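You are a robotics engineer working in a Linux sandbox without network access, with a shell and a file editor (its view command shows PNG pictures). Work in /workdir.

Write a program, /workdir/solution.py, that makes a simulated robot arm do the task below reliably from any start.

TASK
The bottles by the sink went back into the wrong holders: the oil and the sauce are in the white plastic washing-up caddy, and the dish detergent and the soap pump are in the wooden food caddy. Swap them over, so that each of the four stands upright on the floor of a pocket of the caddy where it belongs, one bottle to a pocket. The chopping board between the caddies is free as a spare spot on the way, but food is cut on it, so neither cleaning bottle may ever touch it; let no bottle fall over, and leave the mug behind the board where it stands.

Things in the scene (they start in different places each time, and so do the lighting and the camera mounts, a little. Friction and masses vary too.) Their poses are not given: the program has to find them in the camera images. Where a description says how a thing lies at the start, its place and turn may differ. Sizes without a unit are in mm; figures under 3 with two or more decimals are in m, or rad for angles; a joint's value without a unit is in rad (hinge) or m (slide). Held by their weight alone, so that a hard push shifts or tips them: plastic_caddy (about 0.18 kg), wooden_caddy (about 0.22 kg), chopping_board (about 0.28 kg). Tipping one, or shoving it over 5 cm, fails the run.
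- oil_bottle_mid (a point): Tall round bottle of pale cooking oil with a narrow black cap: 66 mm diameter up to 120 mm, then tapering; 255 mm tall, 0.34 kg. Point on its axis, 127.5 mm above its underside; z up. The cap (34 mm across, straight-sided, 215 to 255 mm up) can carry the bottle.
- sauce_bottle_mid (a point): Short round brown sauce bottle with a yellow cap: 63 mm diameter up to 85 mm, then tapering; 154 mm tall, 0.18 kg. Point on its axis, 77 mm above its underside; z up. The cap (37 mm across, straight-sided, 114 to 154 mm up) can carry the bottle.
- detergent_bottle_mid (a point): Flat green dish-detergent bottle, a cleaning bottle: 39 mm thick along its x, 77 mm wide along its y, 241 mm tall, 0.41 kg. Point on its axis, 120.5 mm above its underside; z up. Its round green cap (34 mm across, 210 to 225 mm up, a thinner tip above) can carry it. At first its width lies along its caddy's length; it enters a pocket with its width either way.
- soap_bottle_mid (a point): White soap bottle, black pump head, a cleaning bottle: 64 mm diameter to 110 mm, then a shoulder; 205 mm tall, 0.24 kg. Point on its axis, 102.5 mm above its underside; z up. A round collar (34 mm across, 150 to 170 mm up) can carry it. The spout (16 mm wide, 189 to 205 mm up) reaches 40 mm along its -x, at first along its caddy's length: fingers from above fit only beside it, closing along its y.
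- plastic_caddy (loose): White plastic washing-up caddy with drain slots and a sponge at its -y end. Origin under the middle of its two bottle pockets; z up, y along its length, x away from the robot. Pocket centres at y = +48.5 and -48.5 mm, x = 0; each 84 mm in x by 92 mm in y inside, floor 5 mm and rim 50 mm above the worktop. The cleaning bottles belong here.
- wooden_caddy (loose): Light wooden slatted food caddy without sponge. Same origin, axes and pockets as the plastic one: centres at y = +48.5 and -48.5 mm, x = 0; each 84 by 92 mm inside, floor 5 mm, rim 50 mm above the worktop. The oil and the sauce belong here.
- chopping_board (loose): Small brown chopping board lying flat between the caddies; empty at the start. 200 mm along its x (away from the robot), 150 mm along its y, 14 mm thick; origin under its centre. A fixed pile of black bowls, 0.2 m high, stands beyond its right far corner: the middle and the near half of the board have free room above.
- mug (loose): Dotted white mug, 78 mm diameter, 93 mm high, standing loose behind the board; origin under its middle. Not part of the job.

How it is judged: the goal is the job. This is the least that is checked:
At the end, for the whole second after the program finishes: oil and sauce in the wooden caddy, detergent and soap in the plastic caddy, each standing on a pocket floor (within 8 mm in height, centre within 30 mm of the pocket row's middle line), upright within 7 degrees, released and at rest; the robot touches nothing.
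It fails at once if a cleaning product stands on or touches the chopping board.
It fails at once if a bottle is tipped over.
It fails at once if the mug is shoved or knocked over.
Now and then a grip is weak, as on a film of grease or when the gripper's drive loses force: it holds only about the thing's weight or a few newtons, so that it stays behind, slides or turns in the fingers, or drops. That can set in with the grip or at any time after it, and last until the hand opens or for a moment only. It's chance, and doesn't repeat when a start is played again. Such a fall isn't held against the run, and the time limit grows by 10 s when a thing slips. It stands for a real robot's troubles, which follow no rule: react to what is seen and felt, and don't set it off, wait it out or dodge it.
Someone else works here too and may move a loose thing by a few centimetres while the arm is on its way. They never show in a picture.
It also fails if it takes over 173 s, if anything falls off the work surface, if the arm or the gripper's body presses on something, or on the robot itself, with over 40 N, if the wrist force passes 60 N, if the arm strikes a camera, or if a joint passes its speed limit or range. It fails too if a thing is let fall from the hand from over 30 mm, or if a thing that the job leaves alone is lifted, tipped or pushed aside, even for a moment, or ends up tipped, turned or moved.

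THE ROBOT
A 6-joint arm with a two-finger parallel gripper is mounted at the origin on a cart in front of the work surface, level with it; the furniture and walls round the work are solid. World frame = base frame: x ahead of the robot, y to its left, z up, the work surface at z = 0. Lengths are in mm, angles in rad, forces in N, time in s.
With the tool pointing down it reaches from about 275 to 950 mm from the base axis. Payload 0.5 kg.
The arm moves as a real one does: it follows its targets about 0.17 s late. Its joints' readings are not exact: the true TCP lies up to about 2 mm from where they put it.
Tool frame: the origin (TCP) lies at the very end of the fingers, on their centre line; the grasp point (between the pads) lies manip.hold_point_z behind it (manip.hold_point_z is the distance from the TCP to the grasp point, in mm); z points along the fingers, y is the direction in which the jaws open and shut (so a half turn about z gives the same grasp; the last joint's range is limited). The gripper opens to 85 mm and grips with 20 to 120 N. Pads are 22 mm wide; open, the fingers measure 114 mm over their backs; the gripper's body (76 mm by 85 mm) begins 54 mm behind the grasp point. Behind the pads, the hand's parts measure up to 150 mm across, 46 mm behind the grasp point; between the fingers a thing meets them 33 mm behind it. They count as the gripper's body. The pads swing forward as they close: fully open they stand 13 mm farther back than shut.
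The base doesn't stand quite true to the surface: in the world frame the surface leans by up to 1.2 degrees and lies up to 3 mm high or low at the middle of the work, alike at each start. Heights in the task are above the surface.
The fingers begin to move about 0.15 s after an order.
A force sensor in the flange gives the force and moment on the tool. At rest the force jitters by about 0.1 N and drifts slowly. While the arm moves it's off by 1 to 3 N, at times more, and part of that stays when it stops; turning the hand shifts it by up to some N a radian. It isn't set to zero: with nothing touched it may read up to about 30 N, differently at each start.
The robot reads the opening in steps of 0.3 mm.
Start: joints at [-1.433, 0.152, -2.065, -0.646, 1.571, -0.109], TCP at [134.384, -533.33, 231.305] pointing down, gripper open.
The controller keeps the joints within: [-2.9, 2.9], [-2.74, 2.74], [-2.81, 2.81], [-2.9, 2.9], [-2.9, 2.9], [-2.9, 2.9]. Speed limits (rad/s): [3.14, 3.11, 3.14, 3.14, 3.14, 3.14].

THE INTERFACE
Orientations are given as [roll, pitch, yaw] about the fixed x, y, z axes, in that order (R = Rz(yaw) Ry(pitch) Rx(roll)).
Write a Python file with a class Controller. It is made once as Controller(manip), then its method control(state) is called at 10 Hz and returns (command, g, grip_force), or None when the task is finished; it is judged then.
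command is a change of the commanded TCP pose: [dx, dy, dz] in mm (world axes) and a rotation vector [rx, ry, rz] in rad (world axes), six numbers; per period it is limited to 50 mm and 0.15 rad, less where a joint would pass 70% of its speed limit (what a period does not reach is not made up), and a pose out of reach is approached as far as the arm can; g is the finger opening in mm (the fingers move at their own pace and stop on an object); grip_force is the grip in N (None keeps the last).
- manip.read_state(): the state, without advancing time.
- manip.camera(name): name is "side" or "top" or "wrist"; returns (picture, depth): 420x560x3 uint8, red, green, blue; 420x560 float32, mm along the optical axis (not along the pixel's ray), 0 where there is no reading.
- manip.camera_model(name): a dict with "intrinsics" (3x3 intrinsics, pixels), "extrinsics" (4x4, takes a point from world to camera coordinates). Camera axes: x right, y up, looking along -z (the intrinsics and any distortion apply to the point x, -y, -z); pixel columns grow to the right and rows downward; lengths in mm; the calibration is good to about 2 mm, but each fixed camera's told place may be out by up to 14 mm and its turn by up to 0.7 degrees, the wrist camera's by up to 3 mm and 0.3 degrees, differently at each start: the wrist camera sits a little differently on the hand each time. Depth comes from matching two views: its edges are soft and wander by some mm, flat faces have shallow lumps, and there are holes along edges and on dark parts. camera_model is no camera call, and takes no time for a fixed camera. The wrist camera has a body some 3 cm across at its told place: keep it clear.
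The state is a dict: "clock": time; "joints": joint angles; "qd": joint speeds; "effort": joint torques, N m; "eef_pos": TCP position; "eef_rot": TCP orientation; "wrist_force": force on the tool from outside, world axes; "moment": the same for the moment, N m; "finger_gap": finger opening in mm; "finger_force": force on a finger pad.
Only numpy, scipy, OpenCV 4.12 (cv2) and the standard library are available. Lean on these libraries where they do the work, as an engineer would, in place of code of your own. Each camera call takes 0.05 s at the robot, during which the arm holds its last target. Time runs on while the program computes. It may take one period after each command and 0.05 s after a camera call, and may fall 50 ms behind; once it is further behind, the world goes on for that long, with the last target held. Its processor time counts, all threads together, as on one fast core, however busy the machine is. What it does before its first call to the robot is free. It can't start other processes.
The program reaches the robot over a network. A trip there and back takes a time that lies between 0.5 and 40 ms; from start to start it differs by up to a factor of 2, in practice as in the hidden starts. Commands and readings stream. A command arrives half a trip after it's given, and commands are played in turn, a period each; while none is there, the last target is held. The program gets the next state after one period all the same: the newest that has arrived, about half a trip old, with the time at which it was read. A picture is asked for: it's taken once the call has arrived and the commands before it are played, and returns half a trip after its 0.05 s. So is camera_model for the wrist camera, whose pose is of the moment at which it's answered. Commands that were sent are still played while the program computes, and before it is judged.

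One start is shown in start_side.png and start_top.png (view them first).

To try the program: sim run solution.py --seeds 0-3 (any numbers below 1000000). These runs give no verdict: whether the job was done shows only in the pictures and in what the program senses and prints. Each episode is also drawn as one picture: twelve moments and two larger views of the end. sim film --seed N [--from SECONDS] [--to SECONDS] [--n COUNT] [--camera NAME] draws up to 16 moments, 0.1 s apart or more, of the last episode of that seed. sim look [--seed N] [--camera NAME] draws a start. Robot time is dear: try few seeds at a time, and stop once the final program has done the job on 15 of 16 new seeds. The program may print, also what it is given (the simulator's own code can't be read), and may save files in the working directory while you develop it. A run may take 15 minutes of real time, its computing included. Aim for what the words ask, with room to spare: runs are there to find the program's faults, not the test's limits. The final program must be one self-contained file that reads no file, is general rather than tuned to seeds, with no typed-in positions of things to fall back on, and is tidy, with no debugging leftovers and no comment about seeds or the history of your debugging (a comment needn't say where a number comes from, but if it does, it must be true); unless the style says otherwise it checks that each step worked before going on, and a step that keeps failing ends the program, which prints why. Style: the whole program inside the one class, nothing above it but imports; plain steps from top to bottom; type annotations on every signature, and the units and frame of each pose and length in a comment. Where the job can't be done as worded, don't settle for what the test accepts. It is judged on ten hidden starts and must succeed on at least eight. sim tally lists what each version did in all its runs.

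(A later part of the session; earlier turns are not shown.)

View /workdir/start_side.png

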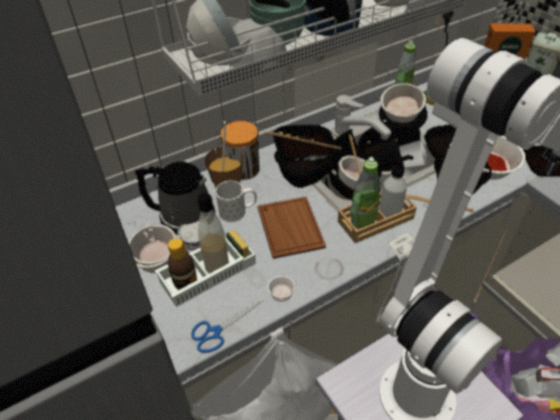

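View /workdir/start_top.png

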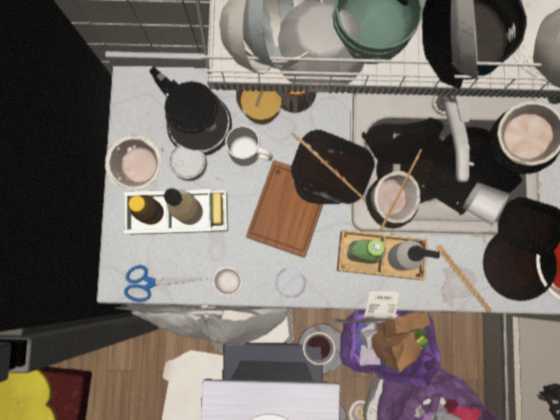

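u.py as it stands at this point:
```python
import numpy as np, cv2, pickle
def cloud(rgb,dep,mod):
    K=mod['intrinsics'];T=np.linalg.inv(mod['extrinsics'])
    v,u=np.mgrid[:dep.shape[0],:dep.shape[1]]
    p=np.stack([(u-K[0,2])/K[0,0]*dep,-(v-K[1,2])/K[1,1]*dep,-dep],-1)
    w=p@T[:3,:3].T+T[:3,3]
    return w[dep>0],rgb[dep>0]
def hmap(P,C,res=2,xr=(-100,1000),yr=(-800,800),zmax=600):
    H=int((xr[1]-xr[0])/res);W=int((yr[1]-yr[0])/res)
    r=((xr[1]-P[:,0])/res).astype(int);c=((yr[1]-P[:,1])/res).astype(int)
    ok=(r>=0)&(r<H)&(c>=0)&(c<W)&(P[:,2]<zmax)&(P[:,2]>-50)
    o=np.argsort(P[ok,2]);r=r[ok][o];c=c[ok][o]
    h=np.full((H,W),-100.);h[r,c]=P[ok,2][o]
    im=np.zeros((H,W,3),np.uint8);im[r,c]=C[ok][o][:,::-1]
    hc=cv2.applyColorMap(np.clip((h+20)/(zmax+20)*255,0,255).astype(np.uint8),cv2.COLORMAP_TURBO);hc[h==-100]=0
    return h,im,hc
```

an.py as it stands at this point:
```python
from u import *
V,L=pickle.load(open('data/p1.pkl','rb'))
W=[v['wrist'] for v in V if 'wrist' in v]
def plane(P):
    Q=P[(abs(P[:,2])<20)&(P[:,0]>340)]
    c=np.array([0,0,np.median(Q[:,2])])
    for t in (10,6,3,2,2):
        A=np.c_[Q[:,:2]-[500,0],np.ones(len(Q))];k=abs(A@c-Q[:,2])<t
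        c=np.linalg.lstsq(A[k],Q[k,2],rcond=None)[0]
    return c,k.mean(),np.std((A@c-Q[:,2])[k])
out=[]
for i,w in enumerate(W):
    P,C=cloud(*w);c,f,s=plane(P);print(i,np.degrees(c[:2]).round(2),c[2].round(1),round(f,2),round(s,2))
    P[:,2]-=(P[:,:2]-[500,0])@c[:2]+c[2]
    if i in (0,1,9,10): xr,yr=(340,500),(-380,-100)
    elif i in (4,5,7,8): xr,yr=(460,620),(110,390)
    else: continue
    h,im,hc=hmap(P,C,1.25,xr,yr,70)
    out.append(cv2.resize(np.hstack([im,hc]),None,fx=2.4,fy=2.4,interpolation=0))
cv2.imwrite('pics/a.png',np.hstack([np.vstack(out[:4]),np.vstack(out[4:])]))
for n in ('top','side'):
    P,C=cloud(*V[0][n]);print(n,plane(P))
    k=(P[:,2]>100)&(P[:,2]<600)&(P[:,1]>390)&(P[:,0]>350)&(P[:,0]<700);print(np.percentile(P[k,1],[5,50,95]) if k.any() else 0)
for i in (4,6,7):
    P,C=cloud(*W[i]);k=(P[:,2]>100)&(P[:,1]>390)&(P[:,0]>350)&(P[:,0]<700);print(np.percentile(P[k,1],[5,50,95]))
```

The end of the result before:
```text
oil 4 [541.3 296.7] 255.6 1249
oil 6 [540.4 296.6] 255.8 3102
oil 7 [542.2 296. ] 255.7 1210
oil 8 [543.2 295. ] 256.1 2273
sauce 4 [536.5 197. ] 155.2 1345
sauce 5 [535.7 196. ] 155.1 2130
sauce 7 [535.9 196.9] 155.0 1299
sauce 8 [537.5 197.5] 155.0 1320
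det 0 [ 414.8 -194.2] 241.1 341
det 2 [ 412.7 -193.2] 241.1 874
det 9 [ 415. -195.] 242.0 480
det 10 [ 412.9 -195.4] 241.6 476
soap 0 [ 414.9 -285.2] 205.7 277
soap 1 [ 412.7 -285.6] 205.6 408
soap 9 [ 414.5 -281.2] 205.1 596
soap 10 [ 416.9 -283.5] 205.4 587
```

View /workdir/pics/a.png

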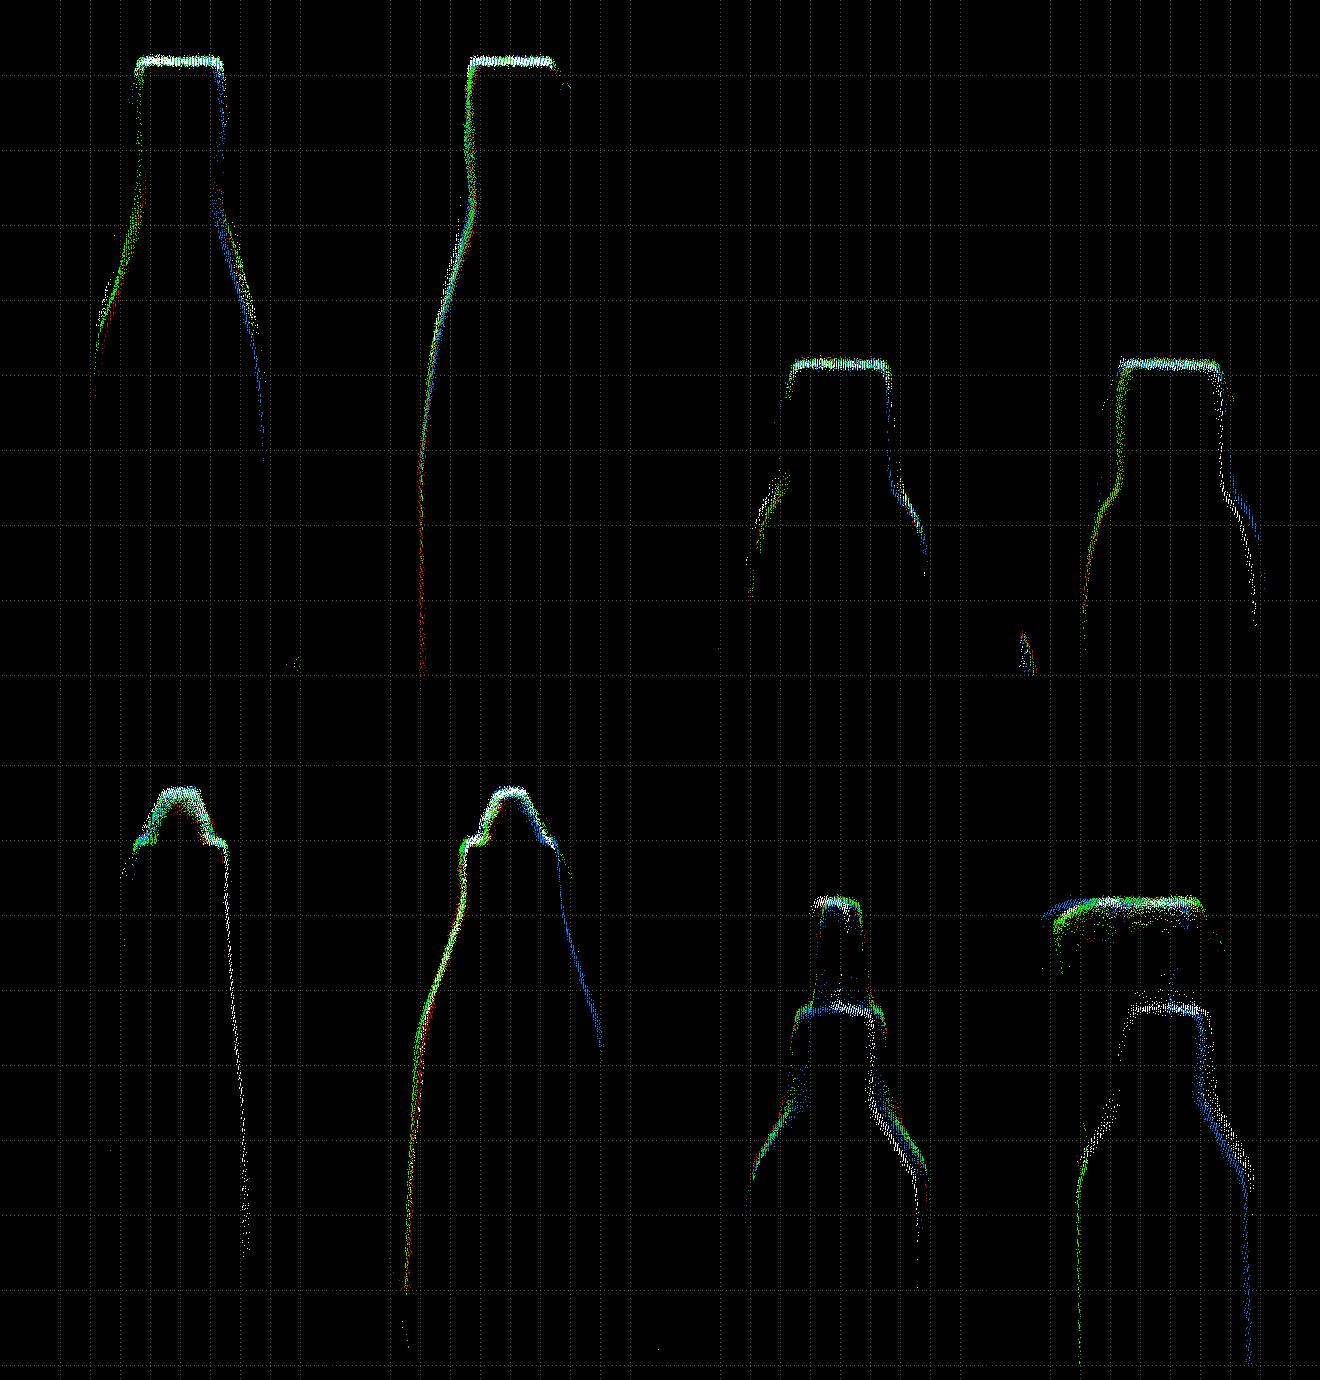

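```bash
cd /workdir; cat > snap.py <<'E'
import pickle, os, time
class Controller:
    def __init__(self, manip): self.m=manip
    def control(self, state):
        d={n:(*self.m.camera(n), self.m.camera_model(n)) for n in ('top','wrist')}; d['state']=state
        pickle.dump(d,open(f'/workdir/data/t{time.time_ns()}.pkl','wb'))
E
sim run snap.py --seeds 1-10 | tail -3
cat > an3.py <<'E'
from u import *
import glob
from scipy import ndimage
exec(open('an.py').read().split('out=[]')[0].split("if 'wrist' in v]")[1])
out=[]
for f in sorted(glob.glob('data/t*.pkl')):
    d=pickle.load(open(f,'rb'));P,C=cloud(*d['top']);c,fr,s=plane(P);print(f[-8:],np.degrees(c[:2]).round(2),c[2].round(1),fr.round(2))
    P[:,2]-=(P[:,:2]-[500,0])@c[:2]+c[2]
    hsv=cv2.cvtColor(C[None],cv2.COLOR_RGB2HSV)[0]
    for nm,(h0,h1,s0,z0,z1) in dict(y=(18,35,120,120,190),g=(36,80,70,120,260)).items():
        k=(hsv[:,0]>=h0)&(hsv[:,0]<=h1)&(hsv[:,1]>s0)&(hsv[:,2]>60)&(P[:,2]>z0)&(P[:,2]<z1)
        Q=P[k];g=np.zeros((200,200),bool);ij=((Q[:,:2]+1000)/10).astype(int);g[ij[:,0],ij[:,1]]=1
        lab,n=ndimage.label(g,np.ones((3,3)));l=lab[ij[:,0],ij[:,1]]
        print('  ',nm,[(int((l==i).sum()),np.median(Q[l==i],0).round().tolist(),np.median(hsv[k][l==i],0).tolist()) for i in range(1,n+1) if (l==i).sum()>8])
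    h,im,hc=hmap(P,C,2.6,(300,760),(-480,450),130);out.append(hc)
cv2.imwrite('pics/a.png',cv2.resize(np.vstack([np.hstack(out[i:i+3]) for i in (0,3,6)]),None,fx=1.8,fy=1.8))
E
python3 an3.py
```

View /workdir/pics/a.png

```text
seed 10: ran (1.52 s)
  peaks (forces smoothed over 0.04 s; joint_speed as a share of its limit): {'wrist_N': 0.02, 'joint_speed': 0.0}
10 run
4305.pkl [-0.51  0.05] 12.6 0.34
   y [(227, [554.0, 244.0, 152.0], [24.0, 173.0, 247.0])]
   g [(401, [417.0, -208.0, 192.0], [48.0, 87.0, 200.0])]
4517.pkl [-0.82 -0.09] -9.0 0.27
   y [(249, [497.0, 294.0, 154.0], [22.0, 183.0, 228.0])]
   g [(386, [376.0, -207.0, 187.0], [49.0, 95.0, 152.5])]
9658.pkl [-0.79  0.23] -2.5 0.25
   y [(252, [511.0, 307.0, 154.0], [24.0, 176.0, 242.0])]
   g [(389, [427.0, -176.0, 198.0], [48.0, 111.0, 147.0])]
9975.pkl [-0.78 -0.5 ] 12.1 0.35
   y [(234, [392.0, -194.0, 153.0], [26.0, 168.0, 251.0])]
   g [(529, [538.0, 316.0, 181.0], [50.0, 101.0, 152.0])]
5871.pkl [-0.53 -0.21] 1.6 0.27
   y [(236, [444.0, -286.0, 150.0], [23.0, 181.0, 233.0])]
   g [(426, [504.0, 162.0, 186.0], [48.0, 102.0, 147.0])]
8478.pkl [-0.46 -0.44] 12.1 0.34
   y [(218, [411.0, -293.0, 153.0], [21.0, 163.0, 230.0])]
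   g [(371, [510.0, 143.0, 188.0], [50.0, 88.0, 141.0])]
2163.pkl [-0.71 -0.33] 9.7 0.32
   y [(223, [531.0, 260.0, 149.0], [23.0, 178.0, 239.0]), (9, [796.0, 24.0, 134.0], [20.0, 147.0, 194.0])]
   g [(407, [434.0, -216.0, 177.0], [47.0, 102.0, 153.0])]
7943.pkl [-0.31 -0.23] -0.1 0.27
   y [(241, [413.0, -287.0, 150.0], [22.0, 182.0, 234.0])]
   g [(469, [504.0, 228.0, 193.0], [50.0, 97.0, 145.0])]
7691.pkl [-0.52 -0.26] 5.6 0.27
   y [(216, [515.0, 337.0, 151.0], [23.0, 179.0, 237.0]), (15, [810.0, 25.0, 153.0], [19.0, 150.0, 190.0])]
   g [(364, [399.0, -175.0, 188.0], [51.0, 92.0, 161.0])]
4565.pkl [-0.9   0.26] -0.8 0.26
   y [(191, [498.0, 195.0, 154.0], [25.0, 155.0, 247.0])]
   g [(415, [442.0, -195.0, 182.0], [48.0, 95.0, 161.0])]
```

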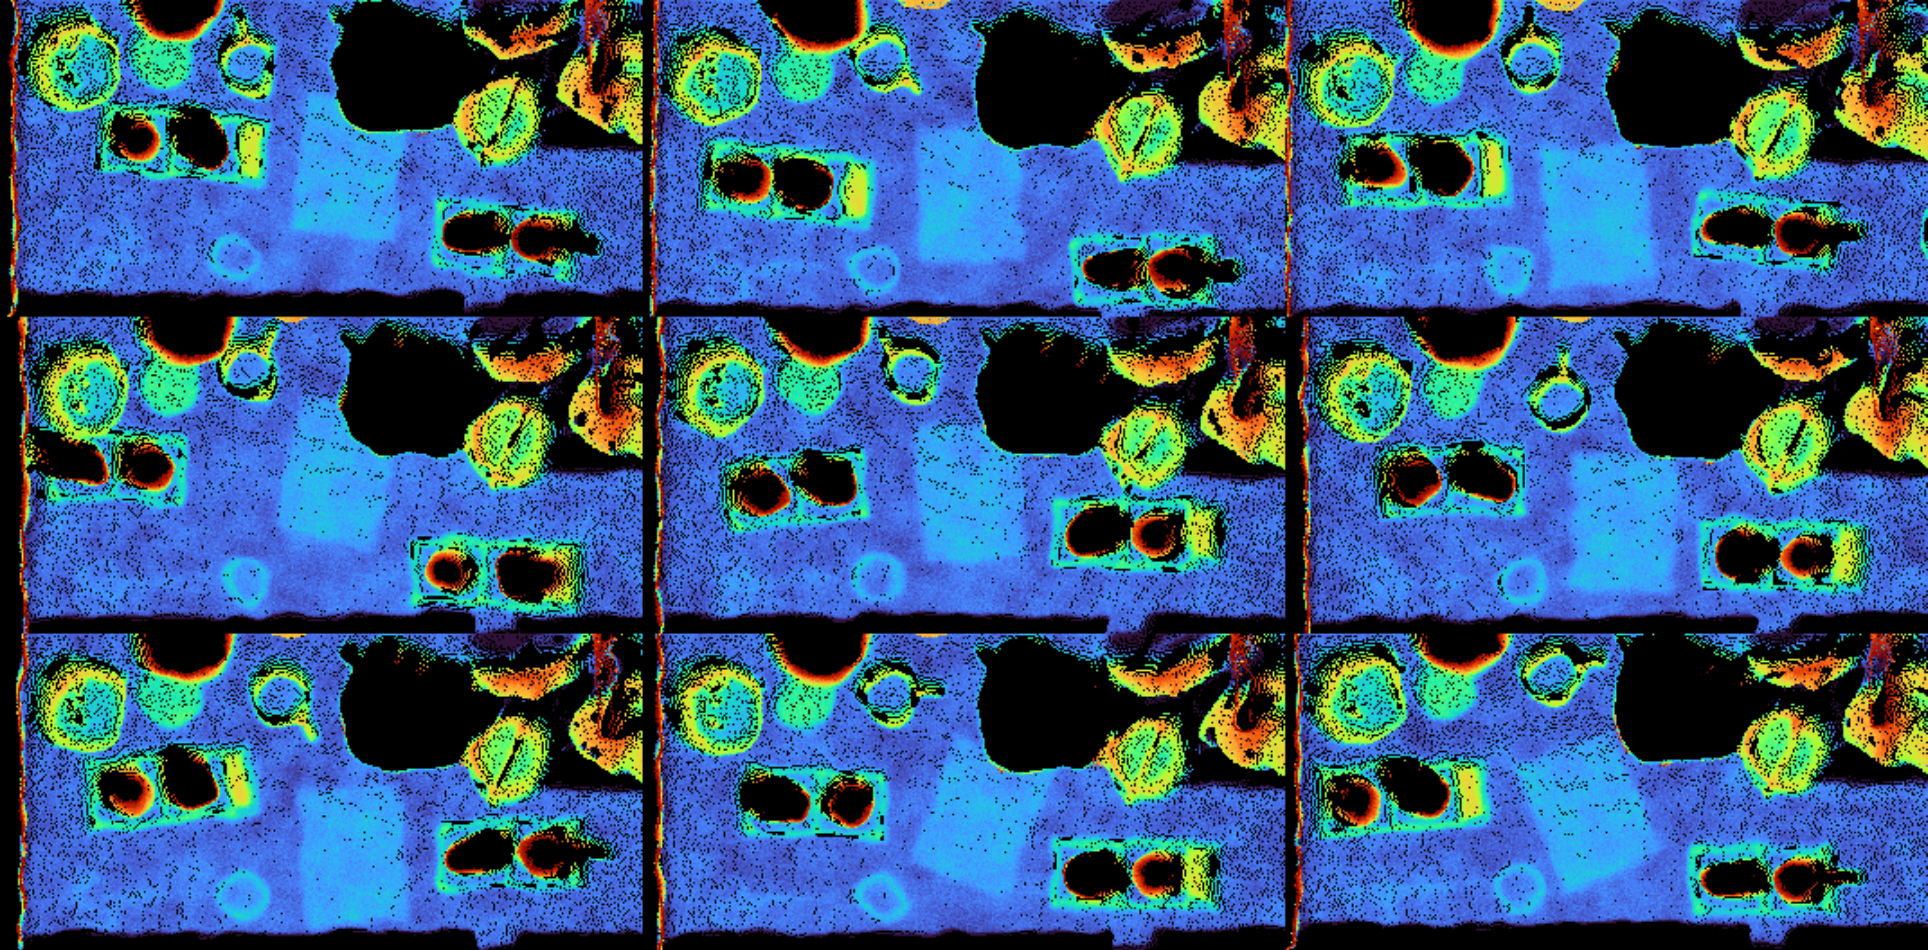

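```bash
cd /workdir; cat > solution.py <<'E'
from typing import Any, Generator, NamedTuple

import cv2
import numpy as np
from scipy import ndimage, optimize, sparse
from scipy.spatial.transform import Rotation


class Controller:
    """Swaps the bottles between the two caddies, using the board as the spare spot."""

    Command = tuple[np.ndarray, float, float]
    Steps = Generator[Command, None, Any]

    class Bottle(NamedTuple):
        outline: tuple
        grip_height: float
        grip_width: float
        is_round: bool

    class Setback(Exception):
        """A step did not work; the move it belongs to may be tried again."""

    BOTTLES = {
        "oil": Bottle(((0, 30.5, 30.5), (115, 30.5, 30.5), (140, 29, 29), (165, 25, 25), (185, 19, 19),
                       (205, 14, 14), (215, 15, 15), (255, 15, 15)), 234.0, 34.0, True),
        "sauce": Bottle(((0, 29, 29), (75, 29, 29), (90, 27, 27), (105, 23.5, 23.5), (114, 17.5, 17.5),
                         (154, 17, 17)), 136.0, 37.0, True),
        "detergent": Bottle(((0, 36, 21), (100, 35, 21), (160, 31, 19), (180, 25, 17), (200, 17, 16),
                             (210, 15.5, 15.5), (225, 15.5, 15.5), (226, 10, 10), (241, 5, 5)), 217.0, 34.0, False),
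        "soap": Bottle(((0, 29, 29), (110, 29, 29), (120, 25, 25), (138, 14, 14), (168, 14.5, 14.5),
                        (169, 7, 7), (205, 7, 7)), 173.0, 34.0, False),
    }
    FIELD_ORIGIN = np.array([-60, -60, -15])
    FLOOR, RIM, POCKET_Y, BOARD_TOP = 5.0, 50.0, 48.5, 14.0
    HAND = np.array([[0, 48, 13, 0], [0, -48, 13, 0], [0, 55, 22, 45], [0, -55, 22, 45], [0, 0, 42, 70],
                     [77, 9, 22, 120]], float)
    USUAL_YAW = -np.pi / 2
    OPEN, GRIP_FORCE = 85.0, 60.0
    SURVEY_Z, TRAVEL_Z = 380.0, 300.0
    CARRY_HEIGHTS = (85.0, 130.0, 290.0)
    PERIOD = 0.1

    def __init__(self, manip: Any) -> None:
        self.fields = {name: self.distance_field(name) for name in self.BOTTLES}
        self.skins = {name: np.argwhere(np.abs(field) < 0.5)[::25] + self.FIELD_ORIGIN
                      for name, field in self.fields.items()}
        self.manip = manip
        self.state: dict = {}
        self.surface = np.eye(4)
        self.target = np.eye(4)
        self.opening = self.OPEN
        self.clutter = np.empty((0, 3))
        self.holders: dict[str, np.ndarray] = {}
        self.bottles: dict[str, np.ndarray] = {}
        self.held: str | None = None
        self.hold = np.eye(4)
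        self.steps = self.job()

    def control(self, state: dict) -> Command | None:
        self.state = state
        try:
            return next(self.steps, None)
        except self.Setback as why:
            print(f"Giving up: {why}")
            return None

    # ---------------------------------------------------------------- the job

    def job(self) -> Steps:
        self.target = self.tool_pose()
        yield from self.survey()
        side = {name: self.place_of(name)[1] for name in self.BOTTLES}
        food = sorted(("oil", "sauce"), key=side.get)
        cleaning = ["soap", "detergent"]
        if food[0] == "sauce":
            cleaning.sort(key=side.get, reverse=True)
        yield from self.transfer(food[0], "board", 0)
        yield from self.transfer(cleaning[0], "plastic", side[food[0]])
        yield from self.transfer(food[1], "wooden", side[cleaning[0]])
        yield from self.transfer(cleaning[1], "plastic", side[food[1]])
        yield from self.transfer(food[0], "wooden", side[cleaning[1]])
        print("Done: all four bottles were seen standing in their own caddies.")

    def survey(self) -> Steps:
        points, colours = self.view("top")
        rough = {"plastic": self.colour_blob(points, colours, (18, 35), 120, (115, 195)),
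                 "wooden": self.colour_blob(points, colours, (38, 75), 65, (120, 265))}
        rough["board"] = (rough["plastic"] + rough["wooden"]) / 2
        start = self.target[:3, 3]
        yield from self.move(self.tool_down([*start[:2], self.SURVEY_Z], self.USUAL_YAW), 350)
        clouds = {}
        for holder, (x, y) in sorted(rough.items(), key=lambda item: item[1][1]):
            yield from self.move(self.tool_down([x, y - 30, self.SURVEY_Z], self.USUAL_YAW), 350)
            clouds[holder] = yield from self.look()

        self.surface = self.fit_surface(np.vstack(list(clouds.values())))
        level = np.linalg.inv(self.surface)
        self.target = level @ self.target
        clouds = {holder: self.apply(level, cloud) for holder, cloud in clouds.items()}
        for holder, cloud in clouds.items():
            self.holders[holder] = self.find_holder(holder, cloud, self.upright([*rough[holder], 0], 0), 100, 35)
        for holder, names in (("plastic", ("oil", "sauce")), ("wooden", ("detergent", "soap"))):
            for name in names:
                pose = self.find_bottle(name, clouds[holder], self.holders[holder][:2, 3], 90)
                if pose is None:
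                    raise self.Setback(f"the {name} is not to be seen in the {holder} caddy")
                self.bottles[name] = pose
        clutter = np.vstack(list(clouds.values()))[::3]
        for name, pose in self.bottles.items():
            clutter = clutter[(self.distance(name, pose, clutter) > 14) | (clutter[:, 2] < self.RIM)]
        self.clutter = clutter

    def transfer(self, name: str, holder: str, side: int) -> Steps:
        for _ in range(4):
            try:
                yield from self.pick_up(name)
                yield from self.carry(name, holder, side)
                yield from self.set_down(name, holder, side)
                if self.place_of(name) == (holder, side):
                    return
                print(f"The {name} does not stand where it should.")
            except self.Setback as why:
                print(f"Setback with the {name}: {why}")
                if self.held:
                    raise
                yield from self.let_go()
        raise self.Setback(f"the {name} could not be brought to its place")

    def pick_up(self, name: str) -> Steps:
        bottle = self.BOTTLES[name]
        grasp = self.grasp_pose(name, self.bottles[name])
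        for _ in range(4):
            yield from self.move(self.at_height(grasp, self.TRAVEL_Z), 350)
            self.update((yield from self.look()), name)
            grasp = self.grasp_pose(name, self.bottles[name])
            above = self.bottles[name][2, 3] + bottle.outline[-1][0] + 12
            yield from self.move(self.at_height(grasp, self.TRAVEL_Z), 150)
            yield from self.move(self.at_height(grasp, above), 250)
            self.update((yield from self.look()), name)
            grasp = self.grasp_pose(name, self.bottles[name])
            if np.linalg.norm(grasp[:2, 3] - self.target[:2, 3]) < 8:
                break
            yield from self.move(self.at_height(self.target, self.TRAVEL_Z), 250)
        else:
            raise self.Setback("it keeps moving")
        yield from self.move(self.at_height(grasp, above), 100)
        if (yield from self.move(grasp, 70, 8)):
            raise self.Setback("the hand touched something on the way down")
        yield from self.set_fingers(0)
        if abs(self.state["finger_gap"] - bottle.grip_width) > 5:
            raise self.Setback(f"the fingers closed to {self.state['finger_gap']:.0f} mm")
        self.held = name
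        self.hold = np.linalg.inv(self.tool_pose()) @ self.bottles[name]
        self.hold[1, 3] = 0

    def carry(self, name: str, holder: str, side: int) -> Steps:
        goal = self.release_pose(name, holder, side)
        height, route = self.plan_route(name, self.target[:2, 3], goal[:2, 3])
        z = height + self.hold[2, 3]
        yield from self.move(self.at_height(self.target, z), 120)
        self.check_hold((yield from self.look()))
        yield from self.move(self.at_height(goal, z), 220, via=route)

    def set_down(self, name: str, holder: str, side: int) -> Steps:
        for _ in range(4):
            cloud = yield from self.look()
            self.check_hold(cloud)
            self.update_holder(holder, cloud)
            goal = self.release_pose(name, holder, side)
            high = self.at_height(goal, self.target[2, 3])
            shift = np.linalg.norm(high[:3, 3] - self.target[:3, 3])
            yield from self.move(high, 100)
            if shift > 10:
                continue
            floor = goal[2, 3]
            stages = ((10, 80), (-6, 6)) if holder == "board" else ((52, 80), (38, 15), (6, 60), (-6, 6))
            for above_floor, speed in stages:
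                touched = yield from self.move(self.at_height(goal, floor + above_floor), speed, 5)
                if touched:
                    break
            if self.target[2, 3] < floor + 8:
                break
            print(f"The {name} met something {self.target[2, 3] - floor:.0f} mm above its place.")
            yield from self.move(high, 100)
        else:
            raise self.Setback("it does not go into its place")
        self.bottles[name] = self.target @ self.hold
        yield from self.let_go()
        self.update((yield from self.look()), name)

    def let_go(self) -> Steps:
        self.held = None
        yield from self.set_fingers(self.OPEN)
        yield from self.move(self.at_height(self.target, max(self.TRAVEL_Z, self.target[2, 3])), 250)

    # ---------------------------------------------------------------- planning

    def place_of(self, name: str) -> tuple[str | None, int]:
        for holder, frame in self.holders.items():
            pose = np.linalg.inv(frame) @ self.bottles[name]
            x, y, z = pose[:3, 3]
            if pose[2, 2] < np.cos(np.radians(6)):
                continue
            if holder == "board":
                if abs(x) < 85 and abs(y) < 60:
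                    return holder, 0
            elif abs(x) < 28 and abs(abs(y) - self.POCKET_Y) < 32 and abs(z - self.FLOOR) < 8:
                return holder, int(np.sign(y))
        return None, 0

    def obstacles(self, name: str) -> np.ndarray:
        others = [self.apply(pose, self.skins[other]) for other, pose in self.bottles.items() if other != name]
        return np.vstack([self.clutter, *others])

    def hand_clearance(self, tool: np.ndarray, obstacles: np.ndarray) -> float:
        local = self.apply(np.linalg.inv(tool), obstacles)[:, None]
        beside = np.linalg.norm(local[..., :2] - self.HAND[:, :2], axis=2) - self.HAND[:, 2]
        below = local[..., 2] + self.HAND[:, 3]
        return float(np.maximum(beside, below).min(initial=100))

    def roomiest(self, name: str, tools: list[np.ndarray], enough: float = 25.0) -> np.ndarray:
        obstacles = self.obstacles(name)
        centre = tools[0][:3, 3]
        obstacles = obstacles[(np.linalg.norm(obstacles[:, :2] - centre[:2], axis=1) < 200)
                              & (obstacles[:, 2] > centre[2] - enough)][::3]
        room = [min(self.hand_clearance(tool, obstacles), enough) for tool in tools]
        return tools[int(np.argmax(room - 0.2 * np.arange(len(tools))))]

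    def tool_yaws(self, name: str, bottle_yaw: float) -> np.ndarray:
        if self.BOTTLES[name].is_round:
            return self.USUAL_YAW + np.radians([0, 15, -15, 30, -30, 45, -45, 60])
        lowest = self.USUAL_YAW - np.radians(50)
        return np.array([(bottle_yaw - lowest) % np.pi + lowest])

    def grasp_pose(self, name: str, pose: np.ndarray) -> np.ndarray:
        tcp = self.apply(pose, [0, 0, self.BOTTLES[name].grip_height]) - [0, 0, self.manip.hold_point_z]
        return self.roomiest(name, [self.tool_down(tcp, yaw) for yaw in self.tool_yaws(name, self.yaw_of(pose))])

    def release_pose(self, name: str, holder: str, side: int) -> np.ndarray:
        frame = self.holders[holder]
        if holder == "board":
            spots = [[x, 15, self.BOARD_TOP] for x in (40, 20, 0, -20, -40)]
        else:
            spots = [[0, side * self.POCKET_Y, self.FLOOR]]
        tools = []
        for spot in spots:
            for yaw in self.tool_yaws(name, self.yaw_of(frame) + np.pi / 2)[:1 if holder == "board" else None]:
                tool = self.tool_down([0, 0, 0], yaw)
                lean, _ = Rotation.align_vectors([0, 0, 1], (tool @ self.hold)[:3, 2])
                tool[:3, :3] = lean.as_matrix() @ tool[:3, :3]
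                tool[:3, 3] = self.apply(frame, spot) - (tool @ self.hold)[:3, 3]
                tools.append(tool)
        return self.roomiest(name, tools, 40.0 if holder == "board" else 25.0)

    def plan_route(self, name: str, start: np.ndarray, goal: np.ndarray) -> tuple[float, np.ndarray]:
        cell = 5.0
        corner = np.minimum(start, goal) - 200
        shape = tuple((np.abs(goal - start) / cell).astype(int) + 80)
        obstacles = self.obstacles(name)
        index = np.arange(np.prod(shape)).reshape(shape)
        first, last = (index[tuple(((end - corner) / cell).astype(int))] for end in (start, goal))

        def covered(points: np.ndarray) -> np.ndarray:
            return self.raster(points, corner, shape, cell) > 0

        solid = ndimage.binary_closing(covered(self.clutter[self.clutter[:, 2] > -8]), iterations=10)
        inside_edge = ndimage.distance_transform_edt(solid) * cell
        _, half_length, half_width = self.BOTTLES[name].outline[0]
        for height in self.CARRY_HEIGHTS:
            hand_z = height + self.hold[2, 3]
            room = np.minimum(
                ndimage.distance_transform_edt(~covered(obstacles[obstacles[:, 2] > height - 12])) * cell - half_length - 3,
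                ndimage.distance_transform_edt(~covered(obstacles[obstacles[:, 2] > hand_z + 20])) * cell - 55)
            cost = 1 + (np.clip(55 - room, 0, None) / 15) ** 2 + (np.clip(40 - inside_edge, 0, None) / 15) ** 2
            graph = sparse.csr_array((index.size, index.size))
            for step in ((0, 1), (1, 0), (1, 1), (1, -1)):
                a, b = index[1:-1, 1:-1].ravel(), np.roll(index, step, (0, 1))[1:-1, 1:-1].ravel()
                graph += sparse.csr_array(((cost.flat[a] + cost.flat[b]) * np.hypot(*step), (a, b)), graph.shape)
            _, previous = sparse.csgraph.dijkstra(graph, False, last, True)
            cells = [first]
            while cells[-1] != last:
                cells.append(previous[cells[-1]])
            if room.flat[cells].min() >= min(20, room.flat[first] - 5, room.flat[last] - 5):
                break
        route = corner + (np.column_stack(np.unravel_index(cells, shape)) + 0.5) * cell
        return height, ndimage.gaussian_filter1d(route, 3, axis=0, mode="nearest")[2:-2]

    # ---------------------------------------------------------------- perception

    def view(self, camera: str) -> tuple[np.ndarray, np.ndarray]:
        picture, depth = self.manip.camera(camera)
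        model = self.manip.camera_model(camera)
        kernel = np.ones((3, 3), np.uint8)
        spread = cv2.dilate(depth, kernel) - cv2.erode(np.where(depth > 0, depth, np.float32(1e4)), kernel)
        rows, columns = np.nonzero((depth > 0) & (spread < 0.05 * depth))
        rays = np.column_stack([columns, rows, np.ones_like(rows)]) @ np.linalg.inv(model["intrinsics"]).T
        points = rays * [1, -1, -1] * depth[rows, columns, None]
        return self.apply(np.linalg.inv(model["extrinsics"] @ self.surface), points), picture[rows, columns]

    def look(self) -> Steps:
        yield from self.wait(0.4)
        points, _ = self.view("wrist")
        x, y, z = self.apply(np.linalg.inv(self.tool_pose()), points).T
        fingers = (z < 6) & (np.abs(x) < 30) & (np.abs(y) > self.state["finger_gap"] / 2 - 5) & (np.abs(y) < 80)
        return points[~fingers & (points[:, 2] > -30)]

    def colour_blob(self, points: np.ndarray, colours: np.ndarray, hues: tuple[int, int], saturation: int,
                    heights: tuple[int, int]) -> np.ndarray:
        hue, sat, value = cv2.cvtColor(colours[None], cv2.COLOR_RGB2HSV)[0].T
        chosen = points[(hue >= hues[0]) & (hue <= hues[1]) & (sat > saturation) & (value > 60)
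                        & (points[:, 2] > heights[0]) & (points[:, 2] < heights[1])]
        blobs = self.clusters(chosen, 10.0, 40)
        if not blobs:
            raise self.Setback("the top camera does not show the sauce's yellow cap and the green detergent")
        return np.median(max(blobs, key=len)[:, :2], axis=0)

    def fit_surface(self, points: np.ndarray) -> np.ndarray:
        points = points[np.abs(points[:, 2]) < 25][::20]
        terms = np.column_stack([points[:, :2], np.ones(len(points))])
        plane = np.array([0, 0, np.median(points[:, 2])])
        for band in (9, 6, 4, 3, 2.5, 2.5):
            on = np.abs(terms @ plane - points[:, 2]) < band
            plane = np.linalg.lstsq(terms[on], points[on, 2], rcond=None)[0]
        return self.rigid([0, 0, plane[2]], Rotation.from_rotvec([plane[1], -plane[0], 0]))

    def find_holder(self, holder: str, cloud: np.ndarray, guess: np.ndarray, reach: int, turn: int) -> np.ndarray:
        z = cloud[:, 2]
        x, y = np.abs(np.mgrid[-120:121, -120:121])
        if holder == "board":
            high, low = np.abs(z - self.BOARD_TOP) < 5, z < 5
            outside = np.maximum(x - 100, y - 75)
            template = -np.sign(outside) * (np.abs(outside) < 10)
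        else:
            high, low = np.abs(z - self.RIM) < 7, z < 25
            to_wall = np.minimum(np.abs(np.maximum(x - 44.5, y - 97)), np.where(x < 44.5, y, np.inf))
            template = np.interp(to_wall, [0, 2, 5, 7, 10], [1, 1, 0, -0.4, 0])
        template = (template / np.abs(template).sum()).astype(np.float32)
        corner = guess[:2, 3] - 120.5 - reach
        shape = (241 + 2 * reach,) * 2
        ups, downs = (cv2.GaussianBlur(self.raster(cloud[mask], corner, shape, 1.0), (0, 0), 1) for mask in (high, low))
        votes = (ups - downs) / (ups + downs + 0.05)
        best_score, best_yaw, best_cell = -1.0, np.degrees(self.yaw_of(guess)), (0, 0)
        for turns in (np.arange(-turn, turn + 1, 3), np.arange(-2, 2.1, 0.5)):
            for yaw in best_yaw + turns:
                turned = cv2.warpAffine(template, cv2.getRotationMatrix2D((120, 120), yaw, 1), template.shape)
                _, score, _, (column, row) = cv2.minMaxLoc(cv2.matchTemplate(votes, turned, cv2.TM_CCORR))
                if score > best_score:
                    best_score, best_yaw, best_cell = score, yaw, (row, column)
        self.score = best_score
        if best_score < 0.12:
            raise self.Setback(f"the {holder} holder is not to be seen")
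        return self.upright([*(guess[:2, 3] + best_cell - reach), 0], np.radians(best_yaw))

    def find_bottle(self, name: str, cloud: np.ndarray, near: np.ndarray, reach: float) -> np.ndarray | None:
        bottle = self.BOTTLES[name]
        tall = bottle.outline[-1][0]
        cloud = cloud[(np.linalg.norm(cloud[:, :2] - near, axis=1) < reach + 50) & (cloud[:, 2] > 75)]
        best_share, best = 0.7, None
        for top in self.clusters(cloud[(cloud[:, 2] > tall - 8) & (cloud[:, 2] < tall + 25)], 4.0, 40):
            peak = np.percentile(top[:, 2], 90)
            centre = top[top[:, 2] > peak - 5, :2].mean(axis=0)
            if np.linalg.norm(centre - near) > reach:
                continue
            points = self.thinned(cloud[np.linalg.norm(cloud[:, :2] - centre, axis=1) < 42])
            yaws = [0.0] if bottle.is_round else np.arange(0, 2 * np.pi, np.pi / 8)
            behind = 14 if name == "soap" else 0
            guesses = [self.upright([*centre, peak - tall], yaw) @ self.upright([-behind, 0, 0], 0) for yaw in yaws]
            misfits = [np.minimum(np.abs(self.distance(name, guess, points)), 8).mean() for guess in guesses]
            pose, share = self.fit_bottle(name, points, guesses[int(np.argmin(misfits))])
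            if share > best_share:
                best_share, best = share, pose
        self.score = best_share
        return best

    def fit_bottle(self, name: str, points: np.ndarray, guess: np.ndarray) -> tuple[np.ndarray, float]:
        pivot = self.upright([0, 0, self.BOTTLES[name].grip_height], 0)

        def posed(change: np.ndarray) -> np.ndarray:
            return guess @ pivot @ self.rigid(change[:3], Rotation.from_rotvec(change[3:] / 100)) @ np.linalg.inv(pivot)

        def misfit(change: np.ndarray) -> np.ndarray:
            return np.r_[self.distance(name, posed(change), points), 0.3 * change]

        def slopes(change: np.ndarray) -> np.ndarray:
            return optimize.approx_fprime(change, misfit, 0.2)

        result = optimize.least_squares(misfit, np.zeros(6), slopes, loss="cauchy", f_scale=2.0, ftol=1e-3, max_nfev=30)
        return posed(result.x), float(np.mean(np.abs(result.fun[:-6]) < 3.5))

    def update_holder(self, holder: str, cloud: np.ndarray) -> None:
        pose = self.find_holder(holder, cloud, self.holders[holder], 55, 15)
        change = pose @ np.linalg.inv(self.holders[holder])
        for name in self.bottles:
            if name != self.held and self.place_of(name)[0] == holder:
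                self.bottles[name] = change @ self.bottles[name]
        self.holders[holder] = pose

    def update(self, cloud: np.ndarray, name: str) -> None:
        holder, _ = self.place_of(name)
        if holder:
            self.update_holder(holder, cloud)
        pose = self.find_bottle(name, cloud, self.bottles[name][:2, 3], 90)
        if pose is None:
            raise self.Setback("it is not to be seen standing")
        self.bottles[name] = pose

    def check_hold(self, cloud: np.ndarray) -> None:
        tool = self.tool_pose()
        expected = tool @ self.hold
        points = self.thinned(cloud[(self.distance(self.held, expected, cloud) < 18) & (cloud[:, 2] > expected[2, 3] + 10)])
        pose, share = self.fit_bottle(self.held, points, expected)
        self.score = share
        self.hold = np.linalg.inv(tool) @ pose

    def distance_field(self, name: str) -> np.ndarray:
        x, y, z = (axis + low for axis, low in zip(np.ogrid[:121, :121, :291], self.FIELD_ORIGIN))
        heights, half_x, half_y = np.array(self.BOTTLES[name].outline).T
        solid = np.hypot(x / np.interp(z, heights, half_x), y / np.interp(z, heights, half_y)) < 1
        solid &= (z >= 0) & (z < heights[-1])
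        if name == "soap":
            solid |= (x > -12) & (x < 40) & (np.abs(y) < 8) & (z > 189) & (z < heights[-1])
        field = ndimage.distance_transform_edt(~solid) - ndimage.distance_transform_edt(solid)
        return ndimage.gaussian_filter(field - 0.5 * np.sign(field), 0.8)

    def distance(self, name: str, pose: np.ndarray, points: np.ndarray) -> np.ndarray:
        local = self.apply(np.linalg.inv(pose), points) - self.FIELD_ORIGIN
        return ndimage.map_coordinates(self.fields[name], local.T, order=1, cval=50.0)

    # ---------------------------------------------------------------- motion

    def move(self, goal: np.ndarray, speed: float, force_limit: float = 25.0, via: np.ndarray | None = None) -> Steps:
        start = self.target
        corners = np.array([start[:3, 3], *([] if via is None else [[*xy, goal[2, 3]] for xy in via]), goal[:3, 3]])
        along = np.r_[0, np.cumsum(np.linalg.norm(np.diff(corners, axis=0), axis=1))]
        turn = Rotation.from_matrix(goal[:3, :3] @ start[:3, :3].T).as_rotvec()
        periods = int(np.ceil(max(along[-1] / speed, np.linalg.norm(turn) / 0.8, 0.01) / self.PERIOD))
        ramp = int(np.ceil(min(speed, along[-1] / self.PERIOD / periods) / 70 + 1e-6))
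        progress = np.cumsum(np.convolve(np.ones(periods), np.ones(ramp))) / (periods * ramp)
        resting = self.felt_force()
        for share in progress:
            position = [np.interp(share * along[-1], along, axis) for axis in corners.T]
            yield from self.order(self.rigid(position, Rotation.from_rotvec(share * turn) * Rotation.from_matrix(start[:3, :3])))
            if np.linalg.norm(self.felt_force() - resting) > force_limit:
                yield from self.order(self.at_height(self.target, self.tool_pose()[2, 3]))
                return True
        return False

    def set_fingers(self, opening: float) -> Steps:
        self.opening = opening
        yield from self.wait(0.4)
        for _ in range(20):
            before = self.state["finger_gap"]
            yield from self.wait(0.1)
            if abs(self.state["finger_gap"] - before) < 0.4:
                break

    def wait(self, seconds: float) -> Steps:
        for _ in range(round(seconds / self.PERIOD)):
            yield from self.order(self.target)

    def order(self, pose: np.ndarray) -> Steps:
        old, new = self.surface @ self.target, self.surface @ pose
        turn = Rotation.from_matrix(new[:3, :3] @ old[:3, :3].T).as_rotvec()
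        self.target = pose
        yield np.r_[new[:3, 3] - old[:3, 3], turn], self.opening, self.GRIP_FORCE
        if self.held and self.state["finger_gap"] < self.BOTTLES[self.held].grip_width - 8:
            self.bottles[self.held] = self.tool_pose() @ self.hold
            self.held = None
            raise self.Setback("it has slipped out of the fingers")

    def tool_pose(self) -> np.ndarray:
        in_world = self.rigid(self.state["eef_pos"], Rotation.from_euler("xyz", self.state["eef_rot"]))
        return np.linalg.inv(self.surface) @ in_world

    def felt_force(self) -> np.ndarray:
        return Rotation.from_euler("xyz", self.state["eef_rot"]).apply(self.state["wrist_force"], inverse=True)

    # ---------------------------------------------------------------- geometry

    @staticmethod
    def rigid(position: Any, rotation: Rotation) -> np.ndarray:
        pose = np.eye(4)
        pose[:3, :3], pose[:3, 3] = rotation.as_matrix(), position
        return pose

    def upright(self, position: Any, yaw: float) -> np.ndarray:
        return self.rigid(position, Rotation.from_rotvec([0, 0, yaw]))

    def tool_down(self, position: Any, yaw: float) -> np.ndarray:
        return self.rigid(position, Rotation.from_euler("xyz", [np.pi, 0, yaw]))

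    @staticmethod
    def at_height(pose: np.ndarray, z: float) -> np.ndarray:
        moved = pose.copy()
        moved[2, 3] = z
        return moved

    @staticmethod
    def yaw_of(pose: np.ndarray) -> float:
        return float(np.arctan2(pose[1, 0], pose[0, 0]))

    @staticmethod
    def apply(pose: np.ndarray, points: Any) -> np.ndarray:
        return np.asarray(points) @ pose[:3, :3].T + pose[:3, 3]

    @staticmethod
    def raster(points: np.ndarray, corner: np.ndarray, shape: tuple[int, int], cell: float) -> np.ndarray:
        cells = np.floor((points[:, :2] - corner) / cell).astype(int)
        cells = cells[np.all((cells >= 0) & (cells < shape), axis=1)]
        counts = np.bincount(np.ravel_multi_index(cells.T, shape), minlength=shape[0] * shape[1])
        return counts.reshape(shape).astype(np.float32)

    def clusters(self, points: np.ndarray, cell: float, fewest: int) -> list[np.ndarray]:
        if len(points) < fewest:
            return []
        corner = points[:, :2].min(axis=0)
        cells = np.floor((points[:, :2] - corner) / cell).astype(int)
        labels, _ = ndimage.label(self.raster(points, corner, tuple(cells.max(axis=0) + 1), cell), np.ones((3, 3)))
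        labels = labels[tuple(cells.T)]
        return [points[labels == label] for label in np.flatnonzero(np.bincount(labels) >= fewest)]

    @staticmethod
    def thinned(points: np.ndarray) -> np.ndarray:
        keys = np.floor(points / 3).astype(np.int64) @ [1 << 40, 1 << 20, 1]
        return points[np.unique(keys, return_index=True)[1]]
E
cat > harness.txt <<'E'


import pickle as _pk, time as _tm, zlib as _zl
_Base = Controller
class _Manip:
    def __init__(s, m, o): s.m=m; s.o=o; s.hold_point_z=m.hold_point_z
    def camera(s, n):
        r=s.m.camera(n); s.o.views.append(dict(cam=n,rgb=r[0],dep=r[1],state=s.o.state,held=s.o.held)); return r
    def camera_model(s, n):
        r=s.m.camera_model(n); s.o.views[-1]['mod']=r; return r
    def read_state(s): return s.m.read_state()
def _ps(p):
    if p is None: return 'None'
    return f"{np.round(p[:3,3],1).tolist()} yaw {np.degrees(np.arctan2(p[1,0],p[0,0])):.1f} ax {np.round(np.degrees(p[:2,2]),1).tolist()}"
class Controller(_Base):
    def __init__(s, m):
        s.views=[]; s.log=[]; s.txt=[]; s.score=0; s.tag=f'/workdir/data/r{_tm.time_ns()//10**6%10**9}'
        super().__init__(m); s.manip=_Manip(m,s); s.f=None
    def note(s,t):
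        if s.f is None: s.f=open(s.tag+'.txt','w')
        s.f.write(f"{s.state['clock']:6.1f} v{len(s.views)-1} {t}\n"); s.f.flush()
    def control(s, st):
        if not s.log: print('LOG',s.tag); s.pk=open(s.tag+'.pkl','wb'); s.nv=0
        try: r=super().control(st)
        except Exception:
            import traceback; print(traceback.format_exc()); r=None
        s.log.append(1)
        _pk.dump(('s',st,r,s.target,s.surface,s.held),s.pk)
        while s.nv<len(s.views): _pk.dump(('v',s.views[s.nv]),s.pk); s.views[s.nv]=None; s.nv+=1
        s.pk.flush()
        return r
    def find_holder(s,h,c,g,*a):
        r=super().find_holder(h,c,g,*a); d=np.linalg.norm(r[:2,3]-g[:2,3])
        s.note(f"  holder {h} {_ps(r)} sc {s.score:.2f} d {d:.1f}")
        if d>8 and h in s.holders: print(f"{s.state['clock']:.1f} MOVED {h} {d:.0f}")
        return r
    def find_bottle(s,n,*a):
        r=super().find_bottle(n,*a); s.note(f"  bottle {n} {_ps(r)} sc {s.score:.2f}"); return r
    def check_hold(s,c):
        b=s.hold; r=super().check_hold(c); s.note(f"  hold {s.held} {_ps(b)} -> {_ps(s.hold)} sc {s.score:.2f} gap {s.state['finger_gap']:.1f}"); return r
    def plan_route(s,n,a,b):
        r=super().plan_route(n,a,b); s.note(f"  route {n} h {r[0]} {np.round(r[1][::10]).astype(int).tolist()}"); return r
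    def transfer(s,*a):
        s.note(f"TRANSFER {a}"); return (yield from super().transfer(*a))
    def let_go(s):
        s.note(f"  let_go tcp {_ps(s.target)} bottle {_ps(s.tool_pose()@s.hold)}"); return (yield from super().let_go())
    def roomiest(s,n,tools,*a):
        r=super().roomiest(n,tools,*a); o=s.obstacles(n); o=o[(o[:,2]>r[2,3]-60)&(abs(o[:,1]-r[1,3])<150)][::3]; s.note(f"    tool {_ps(r)} room {s.hand_clearance(r,o):.0f}"); return r
E
cat > go.sh <<'E'
#!/bin/bash
cat solution.py harness.txt $2 > dev.py; sim run dev.py --seeds $1
E
chmod +x go.sh
cat > off.py <<'E'
from u import *
import importlib,solution,time
V,L=pickle.load(open('data/p1.pkl','rb'))
class M:
    hold_point_z=18.7
    def camera(s,n): return s.v[n][:2]
    def camera_model(s,n): return s.v[n][2]
t=time.time();m=M();c=solution.Controller(m);print(time.time()-t)
def ps(p): return None if p is None else f"{np.round(p[:3,3],1).tolist()} yaw {np.degrees(np.arctan2(p[1,0],p[0,0])):.1f} ax {np.round(np.degrees(p[:2,2]),1).tolist()}"
def look(i):
    m.v=V[i+1];c.state=m.v['state'];c.target=c.tool_pose();g=c.look()
    try:
        while 1: next(g)
    except StopIteration as e: return e.value
c.surface=c.fit_surface(np.vstack([look(i) for i in (0,3,4)]));print(ps(c.surface))
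for i in range(11):
    t=time.time();cl=look(i);t1=time.time()
    h,g,ns=('wooden',(420,-240),('detergent','soap')) if i in (0,1,2,9,10) else ('board',(470,0),()) if i==3 else ('plastic',(540,250),('oil','sauce'))
    p=c.find_holder(h,cl,c.upright([*g,0],0),100,35);t2=time.time();print(i,h,ps(p),round(c.score,2),round(t1-t,3),round(t2-t1,3))
    for n in ns:
        t=time.time();p=c.find_bottle(n,cl,np.array(g),90);print('     ',n,ps(p),round(c.score,2),round(time.time()-t,3))
E
python3 off.py
```

```text
3.1136910915374756
[0.0, 0.0, 10.3] yaw -0.0 ax [0.5, 0.0]
0 wooden [415.0, -236.0, 0.0] yaw 0.0 ax [0.0, 0.0] 0.38 0.02 0.152
      detergent [396.0, -203.0, 6.1] yaw 129.3 ax [4.0, 2.1] 0.98 0.037
      soap [411.2, -287.1, 6.1] yaw -91.3 ax [0.7, 0.2] 0.92 0.041
1 wooden [415.0, -237.0, 0.0] yaw 0.0 ax [0.0, 0.0] 0.45 0.015 0.142
      detergent [395.5, -203.2, 4.6] yaw 124.9 ax [4.0, 2.0] 0.96 0.033
      soap [413.0, -289.8, 6.0] yaw -89.5 ax [-0.6, 1.3] 0.94 0.059
2 wooden [414.0, -237.0, 0.0] yaw 0.5 ax [0.0, 0.0] 0.34 0.018 0.155
      detergent [412.5, -196.4, 5.8] yaw 88.8 ax [-0.4, 0.6] 0.98 0.017
      soap [412.3, -280.9, 7.2] yaw -94.6 ax [-0.5, -1.0] 0.96 0.06
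3 board [467.0, -22.0, 0.0] yaw 4.5 ax [0.0, 0.0] 0.86 0.019 0.158
4 plastic [537.0, 250.0, 0.0] yaw -1.0 ax [0.0, -0.0] 0.52 0.017 0.165
      oil [539.5, 297.3, 4.6] yaw -0.1 ax [0.0, 0.1] 1.0 0.018
      sauce [533.7, 196.3, 4.9] yaw 0.2 ax [0.8, 0.6] 0.98 0.042
5 plastic [536.0, 249.0, 0.0] yaw -1.0 ax [0.0, -0.0] 0.51 0.069 0.152
      oil [539.4, 296.4, 5.9] yaw -1.0 ax [-0.1, 0.2] 1.0 0.026
      sauce [534.8, 194.4, 4.4] yaw 0.3 ax [0.2, 0.9] 0.98 0.041
6 plastic [535.0, 251.0, 0.0] yaw 0.0 ax [0.0, 0.0] 0.38 0.03 0.148
      oil [538.1, 296.8, 4.0] yaw 2.1 ax [0.2, 0.1] 0.99 0.018
      sauce [535.7, 202.2, 3.6] yaw 1.7 ax [-0.6, -1.1] 0.99 0.037
7 plastic [534.0, 248.0, 0.0] yaw -1.0 ax [0.0, -0.0] 0.49 0.018 0.152
      oil [539.1, 297.6, 5.1] yaw -0.3 ax [0.1, -0.2] 0.99 0.016
      sauce [539.4, 201.4, 4.1] yaw 2.2 ax [-2.0, -1.5] 0.96 0.038
8 plastic [536.0, 246.0, 0.0] yaw -1.0 ax [0.0, -0.0] 0.47 0.02 0.155
      oil [537.2, 293.7, 5.1] yaw -0.8 ax [1.0, 0.3] 0.99 0.013
      sauce [533.3, 198.4, 4.9] yaw 0.4 ax [1.4, -0.6] 0.97 0.035
9 wooden [415.0, -241.0, 0.0] yaw 0.0 ax [0.0, 0.0] 0.42 0.023 0.148
      detergent [427.8, -189.5, 6.3] yaw -69.3 ax [-3.8, -1.3] 0.99 0.02
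      soap [410.1, -283.1, 5.6] yaw -85.0 ax [1.1, -0.9] 0.97 0.039
10 wooden [412.0, -238.0, 0.0] yaw 0.5 ax [0.0, 0.0] 0.24 0.02 0.149
      detergent [417.9, -195.9, 6.2] yaw 94.0 ax [-1.8, 0.3] 0.99 0.022
      soap [415.3, -287.6, 4.5] yaw -91.5 ax [-1.4, 0.4] 0.98 0.065
```

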